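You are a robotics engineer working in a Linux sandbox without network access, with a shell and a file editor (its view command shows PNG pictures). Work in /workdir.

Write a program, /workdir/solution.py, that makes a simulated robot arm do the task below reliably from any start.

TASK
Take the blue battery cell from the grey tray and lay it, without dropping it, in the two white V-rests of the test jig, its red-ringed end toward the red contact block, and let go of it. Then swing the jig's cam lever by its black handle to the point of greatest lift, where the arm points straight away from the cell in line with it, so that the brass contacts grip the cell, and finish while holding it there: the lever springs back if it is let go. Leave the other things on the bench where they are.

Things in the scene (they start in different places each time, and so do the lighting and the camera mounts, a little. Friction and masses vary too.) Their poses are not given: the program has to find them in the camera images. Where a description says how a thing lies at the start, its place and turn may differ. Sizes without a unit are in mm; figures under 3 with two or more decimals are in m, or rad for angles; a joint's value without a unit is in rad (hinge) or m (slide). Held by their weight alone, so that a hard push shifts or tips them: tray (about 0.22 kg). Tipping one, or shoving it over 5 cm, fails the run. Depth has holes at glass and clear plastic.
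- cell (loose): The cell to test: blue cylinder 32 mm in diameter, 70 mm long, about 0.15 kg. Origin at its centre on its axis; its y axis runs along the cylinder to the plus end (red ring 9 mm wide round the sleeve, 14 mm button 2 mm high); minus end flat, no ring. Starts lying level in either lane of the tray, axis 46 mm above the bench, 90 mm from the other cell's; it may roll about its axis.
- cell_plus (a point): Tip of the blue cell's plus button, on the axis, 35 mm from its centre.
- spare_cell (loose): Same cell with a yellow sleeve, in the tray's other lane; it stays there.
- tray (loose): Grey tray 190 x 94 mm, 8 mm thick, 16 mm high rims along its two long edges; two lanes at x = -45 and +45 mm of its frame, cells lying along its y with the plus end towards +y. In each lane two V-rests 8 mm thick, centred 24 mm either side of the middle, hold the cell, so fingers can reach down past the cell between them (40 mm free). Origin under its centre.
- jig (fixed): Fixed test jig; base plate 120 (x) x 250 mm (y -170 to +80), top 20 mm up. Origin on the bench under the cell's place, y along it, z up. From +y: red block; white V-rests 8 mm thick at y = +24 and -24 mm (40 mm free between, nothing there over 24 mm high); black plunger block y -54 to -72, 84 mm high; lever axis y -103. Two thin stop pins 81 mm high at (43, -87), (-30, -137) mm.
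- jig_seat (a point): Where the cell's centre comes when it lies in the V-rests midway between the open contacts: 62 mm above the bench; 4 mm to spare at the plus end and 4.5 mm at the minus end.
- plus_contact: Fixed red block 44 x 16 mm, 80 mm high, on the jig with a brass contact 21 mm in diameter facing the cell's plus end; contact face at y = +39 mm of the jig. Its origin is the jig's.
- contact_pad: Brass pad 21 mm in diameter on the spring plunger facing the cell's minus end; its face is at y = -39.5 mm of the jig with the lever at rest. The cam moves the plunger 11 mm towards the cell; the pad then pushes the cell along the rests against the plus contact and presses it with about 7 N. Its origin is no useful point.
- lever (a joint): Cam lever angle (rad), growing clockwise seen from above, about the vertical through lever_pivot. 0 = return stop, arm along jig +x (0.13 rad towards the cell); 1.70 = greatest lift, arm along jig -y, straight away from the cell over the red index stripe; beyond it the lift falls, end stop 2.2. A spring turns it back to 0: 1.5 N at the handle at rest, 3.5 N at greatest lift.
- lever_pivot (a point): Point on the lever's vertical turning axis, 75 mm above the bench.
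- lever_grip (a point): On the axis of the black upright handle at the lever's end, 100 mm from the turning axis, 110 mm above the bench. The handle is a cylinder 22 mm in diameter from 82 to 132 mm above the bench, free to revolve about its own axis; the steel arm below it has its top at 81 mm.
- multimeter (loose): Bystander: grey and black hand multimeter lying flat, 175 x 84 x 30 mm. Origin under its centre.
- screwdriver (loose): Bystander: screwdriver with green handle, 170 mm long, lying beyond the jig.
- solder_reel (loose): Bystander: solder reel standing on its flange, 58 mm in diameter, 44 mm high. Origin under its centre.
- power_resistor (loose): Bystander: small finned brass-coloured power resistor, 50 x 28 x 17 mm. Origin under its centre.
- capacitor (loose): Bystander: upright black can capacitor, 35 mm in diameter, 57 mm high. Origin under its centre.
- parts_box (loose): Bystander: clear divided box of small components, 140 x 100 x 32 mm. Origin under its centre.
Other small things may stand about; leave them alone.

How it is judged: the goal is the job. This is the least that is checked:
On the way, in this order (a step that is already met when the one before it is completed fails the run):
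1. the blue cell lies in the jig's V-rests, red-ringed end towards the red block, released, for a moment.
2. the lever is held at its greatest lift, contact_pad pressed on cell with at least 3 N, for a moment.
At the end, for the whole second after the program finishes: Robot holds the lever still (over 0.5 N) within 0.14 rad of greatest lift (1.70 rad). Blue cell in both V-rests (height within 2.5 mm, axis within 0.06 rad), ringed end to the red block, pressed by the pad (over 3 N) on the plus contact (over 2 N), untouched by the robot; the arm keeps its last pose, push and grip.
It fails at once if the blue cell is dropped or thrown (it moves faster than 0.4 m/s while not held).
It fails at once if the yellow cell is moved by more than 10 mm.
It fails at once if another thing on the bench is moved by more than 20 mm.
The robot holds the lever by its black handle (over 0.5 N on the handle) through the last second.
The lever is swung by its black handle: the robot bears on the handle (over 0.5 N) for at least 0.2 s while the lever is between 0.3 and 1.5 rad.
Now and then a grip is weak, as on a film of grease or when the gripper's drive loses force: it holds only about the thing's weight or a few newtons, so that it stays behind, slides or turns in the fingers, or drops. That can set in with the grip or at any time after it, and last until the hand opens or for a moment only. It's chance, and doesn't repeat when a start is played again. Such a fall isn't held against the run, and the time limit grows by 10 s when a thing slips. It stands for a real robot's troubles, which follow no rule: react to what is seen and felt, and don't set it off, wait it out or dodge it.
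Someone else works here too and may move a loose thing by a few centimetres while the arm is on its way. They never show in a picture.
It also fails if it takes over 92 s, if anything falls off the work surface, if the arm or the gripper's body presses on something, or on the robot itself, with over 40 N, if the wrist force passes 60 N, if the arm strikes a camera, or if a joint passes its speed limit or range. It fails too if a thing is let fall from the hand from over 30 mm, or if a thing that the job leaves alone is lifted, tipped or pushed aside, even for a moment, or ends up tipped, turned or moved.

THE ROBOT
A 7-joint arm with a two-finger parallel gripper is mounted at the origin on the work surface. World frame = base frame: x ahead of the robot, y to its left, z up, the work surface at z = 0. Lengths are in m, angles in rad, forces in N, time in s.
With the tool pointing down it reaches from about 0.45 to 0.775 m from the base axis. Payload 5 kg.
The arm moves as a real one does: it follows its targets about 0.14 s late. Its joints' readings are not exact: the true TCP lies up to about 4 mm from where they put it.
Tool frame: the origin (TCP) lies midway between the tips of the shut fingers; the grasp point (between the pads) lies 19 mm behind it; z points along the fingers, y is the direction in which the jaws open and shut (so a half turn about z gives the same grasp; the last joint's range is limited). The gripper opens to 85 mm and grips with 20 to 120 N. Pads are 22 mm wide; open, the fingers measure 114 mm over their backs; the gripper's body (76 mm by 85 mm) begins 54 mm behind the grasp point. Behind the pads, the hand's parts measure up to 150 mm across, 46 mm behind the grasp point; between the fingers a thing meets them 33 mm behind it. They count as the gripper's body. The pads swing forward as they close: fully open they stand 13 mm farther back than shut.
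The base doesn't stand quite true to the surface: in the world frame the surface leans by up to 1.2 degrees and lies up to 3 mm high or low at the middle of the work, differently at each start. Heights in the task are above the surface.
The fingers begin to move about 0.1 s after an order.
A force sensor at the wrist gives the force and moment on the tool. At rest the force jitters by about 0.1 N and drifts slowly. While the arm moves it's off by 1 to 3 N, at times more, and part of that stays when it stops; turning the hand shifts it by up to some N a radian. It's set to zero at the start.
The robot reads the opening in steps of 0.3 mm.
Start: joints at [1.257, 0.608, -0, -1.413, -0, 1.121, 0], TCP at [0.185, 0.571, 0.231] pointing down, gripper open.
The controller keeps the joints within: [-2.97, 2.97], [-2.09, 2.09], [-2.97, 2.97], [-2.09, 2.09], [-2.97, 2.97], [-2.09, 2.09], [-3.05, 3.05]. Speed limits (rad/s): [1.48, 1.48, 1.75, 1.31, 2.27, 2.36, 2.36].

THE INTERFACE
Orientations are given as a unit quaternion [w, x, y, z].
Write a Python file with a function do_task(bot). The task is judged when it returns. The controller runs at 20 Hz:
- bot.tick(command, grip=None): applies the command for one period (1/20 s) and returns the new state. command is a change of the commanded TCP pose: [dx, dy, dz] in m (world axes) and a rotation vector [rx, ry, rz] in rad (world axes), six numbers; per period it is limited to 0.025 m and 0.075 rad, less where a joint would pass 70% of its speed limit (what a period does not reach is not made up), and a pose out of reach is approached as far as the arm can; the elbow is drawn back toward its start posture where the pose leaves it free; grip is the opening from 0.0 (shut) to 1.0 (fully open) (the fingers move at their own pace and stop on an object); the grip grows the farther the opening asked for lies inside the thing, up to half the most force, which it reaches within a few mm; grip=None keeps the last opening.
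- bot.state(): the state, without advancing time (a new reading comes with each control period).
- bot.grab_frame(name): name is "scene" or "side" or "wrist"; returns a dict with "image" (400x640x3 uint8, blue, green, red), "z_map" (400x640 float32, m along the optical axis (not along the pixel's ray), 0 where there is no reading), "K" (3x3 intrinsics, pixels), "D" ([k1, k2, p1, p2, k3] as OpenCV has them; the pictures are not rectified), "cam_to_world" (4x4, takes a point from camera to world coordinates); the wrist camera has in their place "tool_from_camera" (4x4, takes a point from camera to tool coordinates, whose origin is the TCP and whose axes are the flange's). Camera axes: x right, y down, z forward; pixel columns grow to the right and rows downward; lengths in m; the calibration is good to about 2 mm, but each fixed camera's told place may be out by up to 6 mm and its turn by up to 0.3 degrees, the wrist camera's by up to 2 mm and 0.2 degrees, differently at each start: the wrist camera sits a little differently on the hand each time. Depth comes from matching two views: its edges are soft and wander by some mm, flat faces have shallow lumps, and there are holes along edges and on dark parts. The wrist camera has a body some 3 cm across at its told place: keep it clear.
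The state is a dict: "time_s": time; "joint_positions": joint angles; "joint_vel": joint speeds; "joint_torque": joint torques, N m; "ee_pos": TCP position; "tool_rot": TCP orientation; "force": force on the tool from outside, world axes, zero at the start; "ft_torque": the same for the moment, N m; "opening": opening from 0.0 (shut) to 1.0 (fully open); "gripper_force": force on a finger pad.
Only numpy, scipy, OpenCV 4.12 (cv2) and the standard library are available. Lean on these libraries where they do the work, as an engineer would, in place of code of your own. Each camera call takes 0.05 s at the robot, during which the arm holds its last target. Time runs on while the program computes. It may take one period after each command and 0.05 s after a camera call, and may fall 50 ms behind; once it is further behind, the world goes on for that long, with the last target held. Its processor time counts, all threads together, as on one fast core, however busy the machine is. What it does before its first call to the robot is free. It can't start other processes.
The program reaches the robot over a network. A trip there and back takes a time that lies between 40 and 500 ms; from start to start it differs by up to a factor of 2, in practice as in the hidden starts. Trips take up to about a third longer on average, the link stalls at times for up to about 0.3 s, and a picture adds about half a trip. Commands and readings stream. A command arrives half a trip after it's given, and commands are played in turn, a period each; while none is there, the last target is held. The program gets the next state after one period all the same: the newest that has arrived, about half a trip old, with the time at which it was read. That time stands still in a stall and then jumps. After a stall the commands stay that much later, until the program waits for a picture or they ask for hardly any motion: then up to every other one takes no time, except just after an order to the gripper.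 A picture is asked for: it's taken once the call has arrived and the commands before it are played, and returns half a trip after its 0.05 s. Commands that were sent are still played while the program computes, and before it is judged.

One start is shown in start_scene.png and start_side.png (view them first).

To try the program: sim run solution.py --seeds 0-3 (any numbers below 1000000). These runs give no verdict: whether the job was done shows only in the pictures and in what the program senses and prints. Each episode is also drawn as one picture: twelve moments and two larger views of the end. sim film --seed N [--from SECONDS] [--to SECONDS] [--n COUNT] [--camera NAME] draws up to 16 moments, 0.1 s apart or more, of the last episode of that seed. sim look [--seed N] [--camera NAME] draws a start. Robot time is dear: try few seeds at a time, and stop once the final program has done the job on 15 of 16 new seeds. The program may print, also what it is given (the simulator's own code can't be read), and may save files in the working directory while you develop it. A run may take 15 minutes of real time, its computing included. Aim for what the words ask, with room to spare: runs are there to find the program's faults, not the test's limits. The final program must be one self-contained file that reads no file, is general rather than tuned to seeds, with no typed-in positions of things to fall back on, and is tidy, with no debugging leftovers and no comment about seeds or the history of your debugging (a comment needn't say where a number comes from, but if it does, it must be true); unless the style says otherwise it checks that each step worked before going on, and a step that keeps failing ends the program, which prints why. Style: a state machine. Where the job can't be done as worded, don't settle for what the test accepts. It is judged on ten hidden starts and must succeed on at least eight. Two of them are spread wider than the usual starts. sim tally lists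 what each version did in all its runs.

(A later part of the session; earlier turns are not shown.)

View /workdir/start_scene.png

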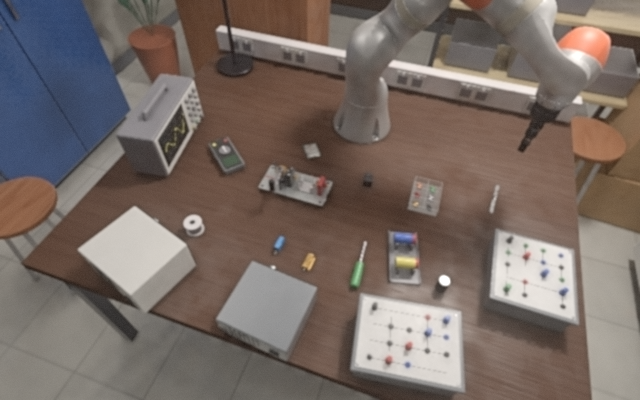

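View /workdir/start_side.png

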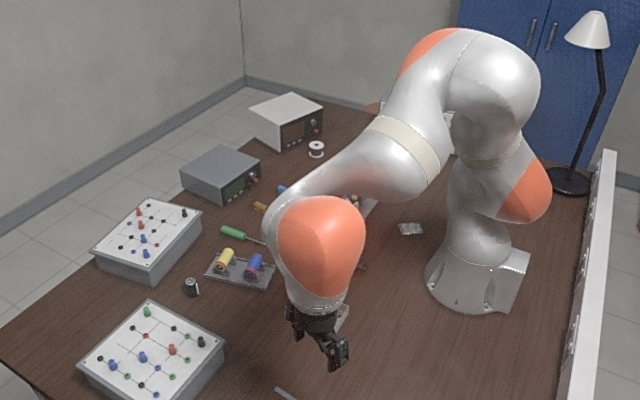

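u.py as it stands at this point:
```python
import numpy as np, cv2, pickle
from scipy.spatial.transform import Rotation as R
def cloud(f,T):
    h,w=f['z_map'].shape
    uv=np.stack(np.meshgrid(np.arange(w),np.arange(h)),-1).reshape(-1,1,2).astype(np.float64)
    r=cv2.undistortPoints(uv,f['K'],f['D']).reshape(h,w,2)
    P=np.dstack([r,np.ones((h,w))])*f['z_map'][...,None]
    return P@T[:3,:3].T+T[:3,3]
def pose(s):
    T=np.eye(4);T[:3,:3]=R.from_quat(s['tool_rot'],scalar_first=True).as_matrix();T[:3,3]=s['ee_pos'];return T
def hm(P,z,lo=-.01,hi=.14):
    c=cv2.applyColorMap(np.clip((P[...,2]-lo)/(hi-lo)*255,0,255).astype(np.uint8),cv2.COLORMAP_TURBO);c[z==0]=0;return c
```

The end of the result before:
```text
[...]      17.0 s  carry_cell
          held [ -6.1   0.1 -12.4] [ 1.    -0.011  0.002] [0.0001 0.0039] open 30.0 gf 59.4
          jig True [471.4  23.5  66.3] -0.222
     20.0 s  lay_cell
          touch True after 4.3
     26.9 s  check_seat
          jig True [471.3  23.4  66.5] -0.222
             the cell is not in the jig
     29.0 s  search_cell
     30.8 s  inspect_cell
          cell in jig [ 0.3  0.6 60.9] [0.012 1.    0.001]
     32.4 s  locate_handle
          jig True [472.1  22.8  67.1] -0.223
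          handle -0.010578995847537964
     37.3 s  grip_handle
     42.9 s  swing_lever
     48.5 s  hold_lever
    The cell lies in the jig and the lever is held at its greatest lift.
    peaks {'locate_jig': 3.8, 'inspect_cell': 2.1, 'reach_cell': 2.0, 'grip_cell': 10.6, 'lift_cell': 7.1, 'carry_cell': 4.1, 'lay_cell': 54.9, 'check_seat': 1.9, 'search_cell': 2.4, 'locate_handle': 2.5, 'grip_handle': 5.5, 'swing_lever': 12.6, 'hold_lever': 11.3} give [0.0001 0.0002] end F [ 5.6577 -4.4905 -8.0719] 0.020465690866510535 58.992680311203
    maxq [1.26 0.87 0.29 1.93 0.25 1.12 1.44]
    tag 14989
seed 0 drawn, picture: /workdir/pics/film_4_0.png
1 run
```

```bash
cd /workdir; cat > show.py <<'E'
from u import *
import sys
np.set_printoptions(precision=1,suppress=True,linewidth=200)
fr,log=pickle.load(open(f'd/r_{sys.argv[1]}.pkl','rb'))
W=[f for f in fr if f['name']=='wrist'];I=[]
for f in W[:12]:
    i=f['image'].copy();cv2.putText(i,f"{f['st']} {f['s']['time_s']:.1f}",(5,20),0,.7,(0,255,0),2);I.append(i)
while len(I)%3:I.append(I[0]*0)
cv2.imwrite('m.png',np.vstack([np.hstack(I[k:k+3]) for k in range(0,len(I),3)]))
for a in sys.argv[2:]:
    t0,t1,st=map(float,a.split(':'))
    for n,p,g,r in [l for l in log if t0<=l[3]['time_s']<=t1][::int(st)]:
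        print(n,'%.2f'%r['time_s'],p*1e3,r['ee_pos']*1e3,g,'F',r['force']@pose(r)[:3,:3],'M',r['ft_torque']@pose(r)[:3,:3]*100,'o %.1f gf %.1f'%(r['opening']*85,r['gripper_force']))
E
python3 show.py 14989 14.7:16.5:2 23:26.2:1 41:49:3
```

View /workdir/m.png

View /workdir/pics/film_4_0.png

```text
reach_cell 14.71 [520.5 291.4  39. ] [520.5 291.4  40.1] None F [ 0.1 -0.7  0.3] M [ 2.4 -0.9  0.2] o 59.9 gf 0.0
reach_cell 14.80 [520.5 291.4  39. ] [520.5 291.4  39.3] None F [ 0.  -0.8  0.2] M [ 2.1 -0.9  0.3] o 59.9 gf 0.0
grip_cell 14.88 [520.5 291.4  39. ] [520.5 291.4  39.1] None F [ 0.1 -0.7  0.1] M [ 2.  -0.9  0.9] o 59.9 gf 0.0
grip_cell 14.97 [520.5 291.4  39. ] [520.5 291.4  39. ] None F [ 0.1 -0.7  0.1] M [ 2.  -0.5 -0.4] o 59.9 gf 0.0
grip_cell 15.11 [520.5 291.4  39. ] [520.5 291.4  39. ] None F [ 0.2 -0.5  0.3] M [ 2.2 -1.2 -0.5] o 59.9 gf 0.0
grip_cell 15.21 [520.5 291.4  39. ] [520.5 291.4  39. ] None F [ 0.  -0.8  0.3] M [ 1.9 -0.8 -1. ] o 51.9 gf 0.0
grip_cell 15.29 [520.5 291.4  39. ] [520.5 291.4  39. ] None F [ 0.4 -0.8  0.1] M [ 2.6 -0.5 -0.5] o 39.4 gf 0.0
grip_cell 15.37 [520.5 291.4  39. ] [520.6 291.4  39.1] None F [ -1.1  -3.2 -10. ] M [ 54.9 -28.7  -6.5] o 30.0 gf 58.5
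grip_cell 15.50 [520.5 291.4  39. ] [520.6 291.4  39.2] None F [-1.  -1.8 -6.4] M [ 25.3 -19.4  -6.8] o 30.0 gf 58.7
grip_cell 15.60 [520.5 291.4  39. ] [520.6 291.4  39.2] None F [-1.2 -2.  -6.8] M [ 25.9 -19.9  -6.6] o 30.0 gf 58.7
lift_cell 15.70 [520.5 291.4  41.4] [520.6 291.4  39.2] None F [-0.9 -2.  -6.6] M [ 25.5 -21.4  -7.3] o 30.0 gf 58.7
lift_cell 15.80 [520.5 291.4  47.7] [520.6 291.4  39.2] None F [-0.9 -2.  -6.5] M [ 24.4 -22.   -7.1] o 30.0 gf 58.7
lift_cell 15.91 [520.5 291.4  55.4] [520.6 291.4  39.2] None F [-0.7 -1.9 -6.4] M [ 23.6 -23.9  -7.7] o 30.0 gf 58.7
lift_cell 16.01 [520.5 291.4  61.6] [520.5 291.4  39.5] None F [ 0.2 -0.4  2. ] M [-3.3  0.5 -0.8] o 30.0 gf 59.3
lift_cell 16.11 [520.5 291.4  64. ] [520.4 291.4  42.2] None F [ 0.  -0.8  2.4] M [2.  0.9 0.1] o 30.0 gf 59.3
lift_cell 16.18 [520.5 291.4  64. ] [520.4 291.4  46.3] None F [-0.2 -0.8  2.1] M [ 1.6 -0.4 -0.3] o 30.0 gf 59.3
lift_cell 16.29 [520.5 291.4  64. ] [520.4 291.4  53.8] None F [-0.3 -0.7  1.6] M [2.2 1.1 0.6] o 30.0 gf 59.3
lift_cell 16.36 [520.5 291.4  64. ] [520.5 291.4  58. ] None F [-0.2 -0.6  1.3] M [ 2.6  0.6 -0.3] o 30.0 gf 59.3
lay_cell 23.09 [472.7  29.6  57. ] [472.6  29.5  57.7] None F [-0.1 -0.1  1.7] M [-0.5 -0.3  0.3] o 30.0 gf 59.3
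lay_cell 23.14 [472.7  29.6  57. ] [472.6  29.6  57.3] None F [ 0.1 -0.2  1.8] M [-0.1 -1.   0.1] o 30.0 gf 59.3
lay_cell 23.16 [472.7  29.6  57. ] [472.6  29.6  57.3] None F [-0.  -0.5  1.5] M [-0.1 -1.1 -0.7] o 30.0 gf 59.3
lay_cell 23.21 [472.7  29.6  57. ] [472.6  29.5  57.1] None F [ 0.1 -0.2  1.7] M [ 0.2 -0.1  0. ] o 30.0 gf 59.3
lay_cell 23.29 [472.7  29.6  57. ] [472.6  29.6  57. ] None F [ 0.2 -0.2  1.6] M [ 0.4 -0.6  0.6] o 30.0 gf 59.3
lay_cell 23.33 [472.7  29.6  57. ] [472.6  29.6  56.9] None F [ 0.1 -0.3  1.7] M [ 0.1  0.4 -0.6] o 30.0 gf 59.3
lay_cell 23.38 [472.7  29.6  56.8] [472.6  29.6  56.9] None F [ 0.  -0.2  1.7] M [ 0.5 -0.  -0.9] o 30.0 gf 59.3
lay_cell 23.43 [472.7  29.6  56.7] [472.6  29.5  56.9] None F [-0.   0.   1.5] M [-0.3 -0.3 -0.1] o 30.0 gf 59.3
lay_cell 23.48 [472.7  29.6  56.5] [472.6  29.6  56.9] None F [-0.2 -0.2  1.6] M [ 0.9  0.2 -0.5] o 30.0 gf 59.3
lay_cell 23.54 [472.7  29.6  56.4] [472.6  29.5  56.9] None F [ 0.1 -0.4  1.3] M [ 0.4  0.1 -0.2] o 30.0 gf 59.3
lay_cell 23.56 [472.7  29.6  56.2] [472.6  29.6  56.9] None F [-0.  -0.2  1.4] M [-0.1  0.1 -0.8] o 30.0 gf 59.3
lay_cell 23.61 [472.7  29.6  56.1] [472.6  29.6  56.9] None F [ 0.1 -0.3  1.6] M [ 0.6 -0.7 -0. ] o 30.0 gf 59.3
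lay_cell 23.66 [472.7  29.6  55.9] [472.6  29.6  56.9] None F [ 0.  -0.3  1.6] M [ 0.3 -0.1 -0.1] o 30.0 gf 59.3
lay_cell 23.71 [472.7  29.6  55.8] [472.6  29.5  56.8] None F [-0.  -0.4  1.7] M [ 0.1 -0.7  0.1] o 30.0 gf 59.3
lay_cell 23.79 [472.7  29.6  55.6] [472.6  29.6  56.6] None F [ 0.  -0.4  1.4] M [-0.1 -0.4 -0.1] o 30.0 gf 59.3
lay_cell 23.81 [472.7  29.6  55.5] [472.6  29.6  56.6] None F [ 0.1 -0.3  1.6] M [ 0.5 -0.4 -0. ] o 30.0 gf 59.3
lay_cell 23.89 [472.7  29.6  55.3] [472.6  29.6  56.4] None F [ 0.  -0.2  1.8] M [-0.6 -0.  -0.4] o 30.0 gf 59.3
lay_cell 23.94 [472.7  29.6  55.2] [472.6  29.6  56.2] None F [0.2 0.1 1.4] M [-0.4 -0.  -0.2] o 30.0 gf 59.3
lay_cell 23.98 [472.7  29.6  55. ] [472.6  29.5  56.1] None F [-0.2 -0.3  1.8] M [0.7 0.4 0.2] o 30.0 gf 59.3
lay_cell 24.02 [472.7  29.6  54.9] [472.6  29.6  56. ] None F [ 0.2 -0.3  1.8] M [-0.   0.1  0.1] o 30.0 gf 59.3
lay_cell 24.06 [472.7  29.6  54.7] [472.6  29.6  55.9] None F [-0.  -0.3  1.9] M [-0.5 -0.2 -0.2] o 30.0 gf 59.3
lay_cell 24.06 [472.7  29.6  54.6] [472.6  29.6  55.9] None F [-0.  -0.3  1.9] M [-0.5 -0.2 -0.2] o 30.0 gf 59.3
lay_cell 24.06 [472.7  29.6  54.4] [472.6  29.6  55.9] None F [-0.  -0.3  1.9] M [-0.5 -0.2 -0.2] o 30.0 gf 59.3
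lay_cell 24.06 [472.7  29.6  54.3] [472.6  29.6  55.9] None F [-0.  -0.3  1.9] M [-0.5 -0.2 -0.2] o 30.0 gf 59.3
lay_cell 24.06 [472.7  29.6  54.1] [472.6  29.6  55.9] None F [-0.  -0.3  1.9] M [-0.5 -0.2 -0.2] o 30.0 gf 59.3
lay_cell 24.31 [472.7  29.6  54. ] [472.6  29.6  55.2] None F [-0.1 -0.2  1.8] M [-0.3 -0.7  0.2] o 30.0 gf 59.3
lay_cell 24.36 [472.7  29.6  53.8] [472.6  29.6  55.1] None F [ 0.  -0.2  1.8] M [-1.  -0.1 -0. ] o 30.0 gf 59.3
lay_cell 24.41 [472.7  29.6  53.7] [472.6  29.6  55. ] None F [ 0.2 -0.3  1.6] M [-0.6 -0.  -0.2] o 30.0 gf 59.3
lay_cell 24.49 [472.7  29.6  53.5] [472.6  29.5  55. ] None F [0.  0.  1.5] M [-0.7 -0.5 -0.5] o 30.0 gf 59.3
lay_cell 24.50 [472.7  29.6  53.4] [472.6  29.5  55. ] None F [-0.2 -0.1  1.6] M [ 0.  -0.5 -0.4] o 30.0 gf 59.3
lay_cell 24.57 [472.7  29.6  53.2] [472.6  29.6  54.8] None F [-0.  -0.1  1.7] M [-0.9 -0.1 -0.8] o 30.0 gf 59.3
lay_cell 24.63 [472.7  29.6  53.1] [472.6  29.6  54.7] None F [ 0.1 -0.3  1.9] M [-0.1 -0.3 -0.5] o 30.0 gf 59.3
lay_cell 24.68 [472.7  29.6  52.9] [472.6  29.6  54.5] None F [ 0.2 -0.3  1.6] M [-0.   0.3 -0.8] o 30.0 gf 59.3
lay_cell 24.73 [472.7  29.6  52.8] [472.6  29.6  54.4] None F [-0.1 -0.5  1.5] M [ 0.3 -0.1 -1.1] o 30.0 gf 59.3
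lay_cell 24.79 [472.7  29.6  52.6] [472.6  29.5  54.2] None F [-0.2 -0.4  1.5] M [0.3 0.6 0.1] o 30.0 gf 59.3
lay_cell 24.84 [472.7  29.6  52.5] [472.6  29.5  54.1] None F [0.3 0.  1.3] M [0.3 0.8 0.4] o 30.0 gf 59.3
lay_cell 24.86 [472.7  29.6  52.3] [472.6  29.6  54. ] None F [0.2 0.  1.6] M [0.3 0.2 0.8] o 30.0 gf 59.3
lay_cell 24.91 [472.7  29.6  52.2] [472.6  29.6  53.9] None F [ 0.1 -0.6  1.5] M [ 0.4 -0.6  0.2] o 30.0 gf 59.3
lay_cell 24.99 [472.7  29.6  52. ] [472.6  29.5  53.6] None F [-0.2 -0.4  1.6] M [ 0.4 -0.1 -0.4] o 30.0 gf 59.3
lay_cell 25.00 [472.7  29.6  51.9] [472.6  29.6  53.6] None F [ 0.  -0.5  1.7] M [ 0.4 -0.3  0.4] o 30.0 gf 59.3
lay_cell 25.04 [472.7  29.6  51.7] [472.6  29.6  53.5] None F [-0.2 -0.2  1.6] M [-1.  -0.   0.4] o 30.0 gf 59.3
lay_cell 25.13 [472.7  29.6  51.6] [472.6  29.6  53.2] None F [ 0.1 -0.2  1.6] M [-0.4  0.7 -0.9] o 30.0 gf 59.3
lay_cell 25.18 [472.7  29.6  51.4] [472.6  29.6  53.1] None F [-0.1 -0.3  1.7] M [0.5 0.1 0. ] o 30.0 gf 59.3
lay_cell 25.23 [472.7  29.6  51.3] [472.6  29.5  52.9] None F [ 0.  -0.1  1.8] M [0.6 0.3 0. ] o 30.0 gf 59.3
lay_cell 25.27 [472.7  29.6  51.1] [472.6  29.6  52.8] None F [-0.2 -0.1  1.6] M [-2.2 -1.1 -0.1] o 30.0 gf 59.4
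lay_cell 25.32 [472.7  29.6  51. ] [472.6  29.6  52.7] None F [ 0.1 -0.7 -1.7] M [ 9.2 -1.8 -0.1] o 30.0 gf 59.6
lay_cell 25.38 [472.6  29.6  52.7] [472.7  29.6  52.6] None F [-0.3 -2.3 -8.9] M [ 40.3 -10.8  -0.2] o 30.0 gf 60.4
lay_cell 25.43 [472.6  29.6  52.7] [472.7  29.6  52.5] 0.6117647058823529 F [ -0.5  -3.4 -13.2] M [ 61.6 -14.7  -0. ] o 30.0 gf 60.9
lay_cell 25.48 [472.6  29.6  52.7] [472.7  29.6  52.4] None F [ -0.6  -4.5 -18.7] M [ 85.3 -22.4   0.4] o 30.0 gf 61.4
lay_cell 25.48 [472.6  29.6  52.7] [472.7  29.6  52.4] None F [ -0.6  -4.5 -18.7] M [ 85.3 -22.4   0.4] o 30.0 gf 61.4
lay_cell 25.52 [472.6  29.6  52.7] [472.7  29.6  52.4] None F [ -1.   -5.7 -24.1] M [111.4 -28.5   0.4] o 30.0 gf 62.0
lay_cell 25.63 [472.6  29.6  52.7] [472.7  29.6  52.2] None F [ -2.   -8.6 -36.3] M [164.6 -43.6   1.2] o 30.0 gf 63.3
lay_cell 25.68 [472.6  29.6  52.7] [472.8  29.6  52.2] None F [ -2.1 -10.  -41.7] M [190.3 -51.5   2.5] o 30.0 gf 63.9
lay_cell 25.73 [472.6  29.6  52.7] [472.8  29.6  52.1] None F [ -2.6 -11.2 -47.8] M [216.3 -58.3   2.9] o 30.0 gf 64.5
lay_cell 25.78 [472.6  29.6  52.7] [472.8  29.6  52. ] None F [ -2.6 -12.4 -53.4] M [243.6 -67.    2. ] o 30.0 gf 65.1
lay_cell 25.78 [472.6  29.6  52.7] [472.8  29.6  52. ] None F [ -2.6 -12.4 -53.4] M [243.6 -67.    2. ] o 30.0 gf 65.1
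lay_cell 25.78 [472.6  29.6  52.7] [472.8  29.6  52. ] None F [ -2.6 -12.4 -53.4] M [243.6 -67.    2. ] o 30.0 gf 65.1
lay_cell 25.78 [472.6  29.6  52.7] [472.8  29.6  52. ] None F [ -2.6 -12.4 -53.4] M [243.6 -67.    2. ] o 30.0 gf 65.1
lay_cell 25.95 [472.6  29.6  52.7] [472.6  29.6  52.5] None F [ 0.2 -0.3 -0.4] M [ 0.7 -1.5  0.8] o 33.5 gf 0.0
lay_cell 26.02 [472.6  29.6  52.7] [472.7  29.5  52.5] None F [ 0.  -0.2 -0.3] M [ 0.8 -0.5 -0.5] o 43.3 gf 0.0
lay_cell 26.07 [472.6  29.6  52.7] [472.6  29.5  52.6] None F [-0.1 -0.2 -0.6] M [ 0.3 -0.9 -0.3] o 50.4 gf 0.0
lay_cell 26.14 [472.6  29.6  52.7] [472.6  29.5  52.6] None F [ 0.  -0.2 -0.1] M [ 0.8 -1.1  0.6] o 51.9 gf 0.0
lay_cell 26.19 [472.6  29.6  52.7] [472.6  29.5  52.7] None F [ 0.1 -0.4  0. ] M [ 0.3 -0.3  0.3] o 51.9 gf 0.0
grip_handle 41.01 [548.8 -89.3 126. ] [548.9 -89.6 146.6] None F [ 1.5  1.3 -0.5] M [-6.4  5.5  1.7] o 54.9 gf 0.0
grip_handle 41.13 [548.8 -89.2 115.9] [548.9 -89.6 142. ] None F [ 1.5  1.3 -0.2] M [-6.4  6.4  2.5] o 54.9 gf 0.0
grip_handle 41.27 [548.8 -89.  107.2] [548.9 -89.5 135.6] None F [ 1.9  1.5 -0.3] M [-6.5  6.2  1.5] o 54.9 gf 0.0
grip_handle 41.43 [548.8 -88.9 101.4] [548.9 -89.3 125. ] None F [2.  1.3 0.5] M [-6.3  6.3  1.8] o 54.9 gf 0.0
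grip_handle 41.61 [548.8 -88.9  99.3] [548.8 -89.2 113.7] None F [ 2.   1.6 -0.1] M [-6.6  6.6  1.9] o 54.9 gf 0.0
grip_handle 41.75 [548.8 -88.9  99.3] [548.8 -89.  106.2] None F [1.7 1.1 0.2] M [-5.8  5.2  1.9] o 54.9 gf 0.0
grip_handle 41.84 [548.8 -88.9  99.3] [548.8 -89.  102.7] None F [1.3 1.8 0.3] M [-6.9  6.4  1.6] o 54.9 gf 0.0
grip_handle 42.06 [548.8 -88.9  99.3] [548.8 -88.9  99.5] None F [ 1.8  1.7 -0.1] M [-7.3  6.1  2.2] o 54.9 gf 0.0
grip_handle 42.19 [548.8 -88.9  99.3] [548.8 -88.9  99.3] None F [1.8 1.6 0.1] M [-7.1  6.2  2.1] o 54.9 gf 0.0
grip_handle 42.29 [548.8 -88.9  99.3] [548.8 -88.9  99.3] None F [ 1.8  1.6 -0.3] M [-6.9  5.6  2.2] o 54.9 gf 0.0
grip_handle 42.48 [548.8 -88.9  99.3] [548.8 -88.9  99.3] None F [2.1 1.7 0.3] M [-6.5  6.3  2.5] o 50.4 gf 0.0
grip_handle 42.65 [548.8 -88.9  99.3] [548.8 -88.9  99.3] None F [ 1.6 -0.3 -1.2] M [36.2  8.7  2.3] o 25.5 gf 1.0
grip_handle 42.81 [548.8 -88.9  99.3] [548.9 -88.8  99.5] None F [ 1.3 -0.  -4.9] M [16.1 -7.2  2.2] o 20.5 gf 59.0
grip_handle 42.94 [548.8 -88.9  99.3] [548.9 -88.8  99.5] None F [ 1.1 -0.1 -4.9] M [15.8 -6.5  2.5] o 20.5 gf 59.0
swing_lever 43.08 [548.8 -88.9  99.3] [548.9 -88.8  99.5] None F [ 1.4 -0.  -5. ] M [16.7 -7.   2. ] o 20.5 gf 59.0
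swing_lever 43.26 [548.8 -89.2  99.3] [548.9 -88.8  99.5] None F [ 1.1  0.  -5. ] M [16.3 -6.6  2.1] o 20.5 gf 59.0
swing_lever 43.40 [548.6 -90.6  99.3] [548.9 -88.8  99.5] None F [ 1.5  0.3 -5. ] M [17.2 -6.8  1.7] o 20.5 gf 59.0
swing_lever 43.56 [548.2 -93.2  99.2] [548.9 -88.9  99.5] None F [ 1.3 -0.4 -5.1] M [21.  -7.9  2.4] o 20.5 gf 59.0
swing_lever 43.69 [547.6 -97.   99.2] [548.8 -89.4  99.4] None F [ 1.1 -0.5 -5.3] M [ 24.5 -10.9   1.1] o 20.5 gf 59.0
swing_lever 43.83 [ 546.5 -101.8   99.1] [548.6 -90.8  99.4] None F [ 0.9 -0.7 -5.7] M [ 26.1 -14.3   1.9] o 20.5 gf 59.0
swing_lever 43.98 [ 545.  -107.5   99. ] [548.3 -93.5  99.4] None F [ 1.3 -0.4 -6. ] M [ 27.3 -12.9   2.3] o 20.5 gf 59.0
swing_lever 44.15 [ 542.7 -114.    98.9] [547.5 -97.8  99.3] None F [ 1.1 -0.6 -6.1] M [ 29.1 -12.1   2. ] o 20.5 gf 59.0
swing_lever 44.30 [ 539.7 -121.1   98.8] [ 546.6 -102.    99.3] None F [ 1.  -0.9 -6.2] M [33.5 -9.3  2. ] o 20.5 gf 59.0
swing_lever 44.43 [ 535.7 -128.6   98.7] [ 545.3 -107.    99.2] None F [ 1.2 -1.6 -6.8] M [36.  -2.5  2.2] o 20.5 gf 59.0
swing_lever 44.60 [ 530.7 -136.3   98.6] [ 542.8 -114.2   99.2] None F [ 2.2 -0.8 -7.8] M [40.   1.3  2.1] o 20.5 gf 58.9
swing_lever 44.73 [ 524.8 -143.8   98.5] [ 540.3 -120.1   99.1] None F [ 2.3 -1.  -7.5] M [42.9  3.1  2.3] o 20.5 gf 59.0
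swing_lever 44.91 [ 517.9 -150.9   98.4] [ 535.5 -129.2   99. ] None F [ 2.5 -2.2 -9. ] M [47.6  6.9  2.2] o 20.5 gf 59.1
swing_lever 45.04 [ 510.2 -157.5   98.3] [ 531.1 -136.    98.9] None F [ 2.5 -1.6 -9.3] M [51.5  1.5  2.8] o 20.5 gf 59.1
swing_lever 45.20 [ 501.9 -163.2   98.3] [ 524.9 -143.9   98.8] None F [ 2.8 -1.3 -9.9] M [57.3  5.   3.3] o 20.5 gf 59.1
swing_lever 45.34 [ 493.  -168.1   98.2] [ 518.5 -150.6   98.8] None F [  2.5  -2.3 -10. ] M [63.7  9.1  2.5] o 20.5 gf 59.2
swing_lever 45.45 [ 484.  -171.9   98.2] [ 513.1 -155.5   98.7] None F [ 3.1 -1.6 -9.9] M [67.6 13.6  2.9] o 20.5 gf 59.2
swing_lever 45.56 [ 475.  -174.8   98.2] [ 507.3 -159.9   98.7] None F [  3.6  -1.5 -10.9] M [71.5 15.6  2.9] o 20.5 gf 59.3
swing_lever 45.77 [ 466.3 -176.7   98.2] [ 494.9 -167.5   98.6] None F [  3.9  -2.6 -11.2] M [80.2 25.   3.1] o 20.5 gf 59.3
swing_lever 45.94 [ 458.1 -177.7   98.2] [ 486.  -171.5   98.6] None F [  4.2  -3.4 -10.3] M [89.1 31.2  3.4] o 20.5 gf 59.3
swing_lever 46.11 [ 450.6 -178.1   98.2] [ 476.4 -174.7   98.6] None F [  4.9  -3.2 -10.7] M [97.  41.4  3.2] o 20.5 gf 59.2
swing_lever 46.24 [ 444.  -178.    98.3] [ 468.7 -176.5   98.6] None F [  5.   -3.6 -10.8] M [101.1  40.3   3.7] o 20.5 gf 59.2
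swing_lever 46.40 [ 438.5 -177.5   98.3] [ 460.  -177.8   98.6] None F [ 4.5 -4.1 -9.9] M [104.8  48.4   3.6] o 20.5 gf 59.2
swing_lever 46.55 [ 434.  -176.9   98.3] [ 452.5 -178.4   98.6] None F [  5.1  -4.5 -10. ] M [109.   54.6   3.3] o 20.5 gf 59.1
swing_lever 46.71 [ 430.6 -176.4   98.4] [ 445.4 -178.4   98.7] None F [ 5.2 -3.9 -9.9] M [111.8  61.2   2.6] o 20.5 gf 59.1
swing_lever 46.79 [ 428.4 -175.9   98.4] [ 442.1 -178.2   98.7] None F [ 5.5 -4.2 -9.8] M [113.3  65.1   3.7] o 20.5 gf 59.1
swing_lever 47.00 [ 427.4 -175.7   98.4] [ 435.4 -177.5   98.7] None F [ 5.7 -4.2 -9.2] M [114.4  69.    3. ] o 20.5 gf 59.1
swing_lever 47.16 [ 427.3 -175.7   98.4] [ 431.7 -177.    98.7] None F [ 6.7 -4.5 -9.4] M [115.5  80.9   3.8] o 20.5 gf 59.1
swing_lever 47.26 [ 427.3 -175.7   98.4] [ 430.1 -176.7   98.7] None F [ 6.6 -4.5 -9.2] M [116.6  84.4   3.7] o 20.5 gf 59.1
swing_lever 47.44 [ 427.3 -175.7   98.4] [ 428.4 -176.3   98.7] None F [ 6.1 -4.6 -9.3] M [116.7  71.3   3.5] o 20.5 gf 59.1
swing_lever 47.58 [ 427.3 -175.7   98.4] [ 428.1 -176.2   98.7] None F [ 6.3 -4.4 -9.4] M [115.7  69.4   3.4] o 20.5 gf 59.1
swing_lever 47.74 [ 427.3 -175.7   98.4] [ 428.  -176.2   98.7] None F [ 6.  -4.5 -9.2] M [116.9  65.5   3.2] o 20.5 gf 59.0
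swing_lever 47.91 [ 427.3 -175.7   98.4] [ 428.  -176.2   98.7] None F [ 6.1 -4.6 -8.8] M [117.3  65.9   3.2] o 20.5 gf 59.0
swing_lever 48.02 [ 427.3 -175.7   98.4] [ 428.  -176.2   98.7] None F [ 5.6 -4.7 -8.5] M [117.3  63.    3.8] o 20.5 gf 59.0
swing_lever 48.19 [ 427.3 -175.7   98.4] [ 428.  -176.2   98.7] None F [ 5.7 -4.7 -8.3] M [116.4  62.1   3.6] o 20.5 gf 59.0
swing_lever 48.35 [ 427.3 -175.7   98.4] [ 428.  -176.2   98.7] None F [ 5.9 -4.4 -8.4] M [116.3  61.8   3.8] o 20.5 gf 59.0
hold_lever 48.50 [ 427.3 -175.7   98.4] [ 428.  -176.2   98.7] None F [ 6.  -4.5 -8.4] M [116.2  63.1   3.1] o 20.5 gf 59.0
hold_lever 48.62 [ 427.3 -175.7   98.4] [ 428.  -176.2   98.7] None F [ 5.8 -4.5 -8.4] M [116.   61.8   2.7] o 20.5 gf 59.0
hold_lever 48.80 [ 427.3 -175.7   98.4] [ 428.  -176.2   98.7] None F [ 5.6 -4.6 -8.1] M [116.8  58.1   3.5] o 20.5 gf 59.0
hold_lever 48.96 [ 427.3 -175.7   98.4] [ 428.  -176.1   98.7] None F [ 5.7 -4.5 -8.1] M [116.1  56.6   3.2] o 20.5 gf 59.0
```

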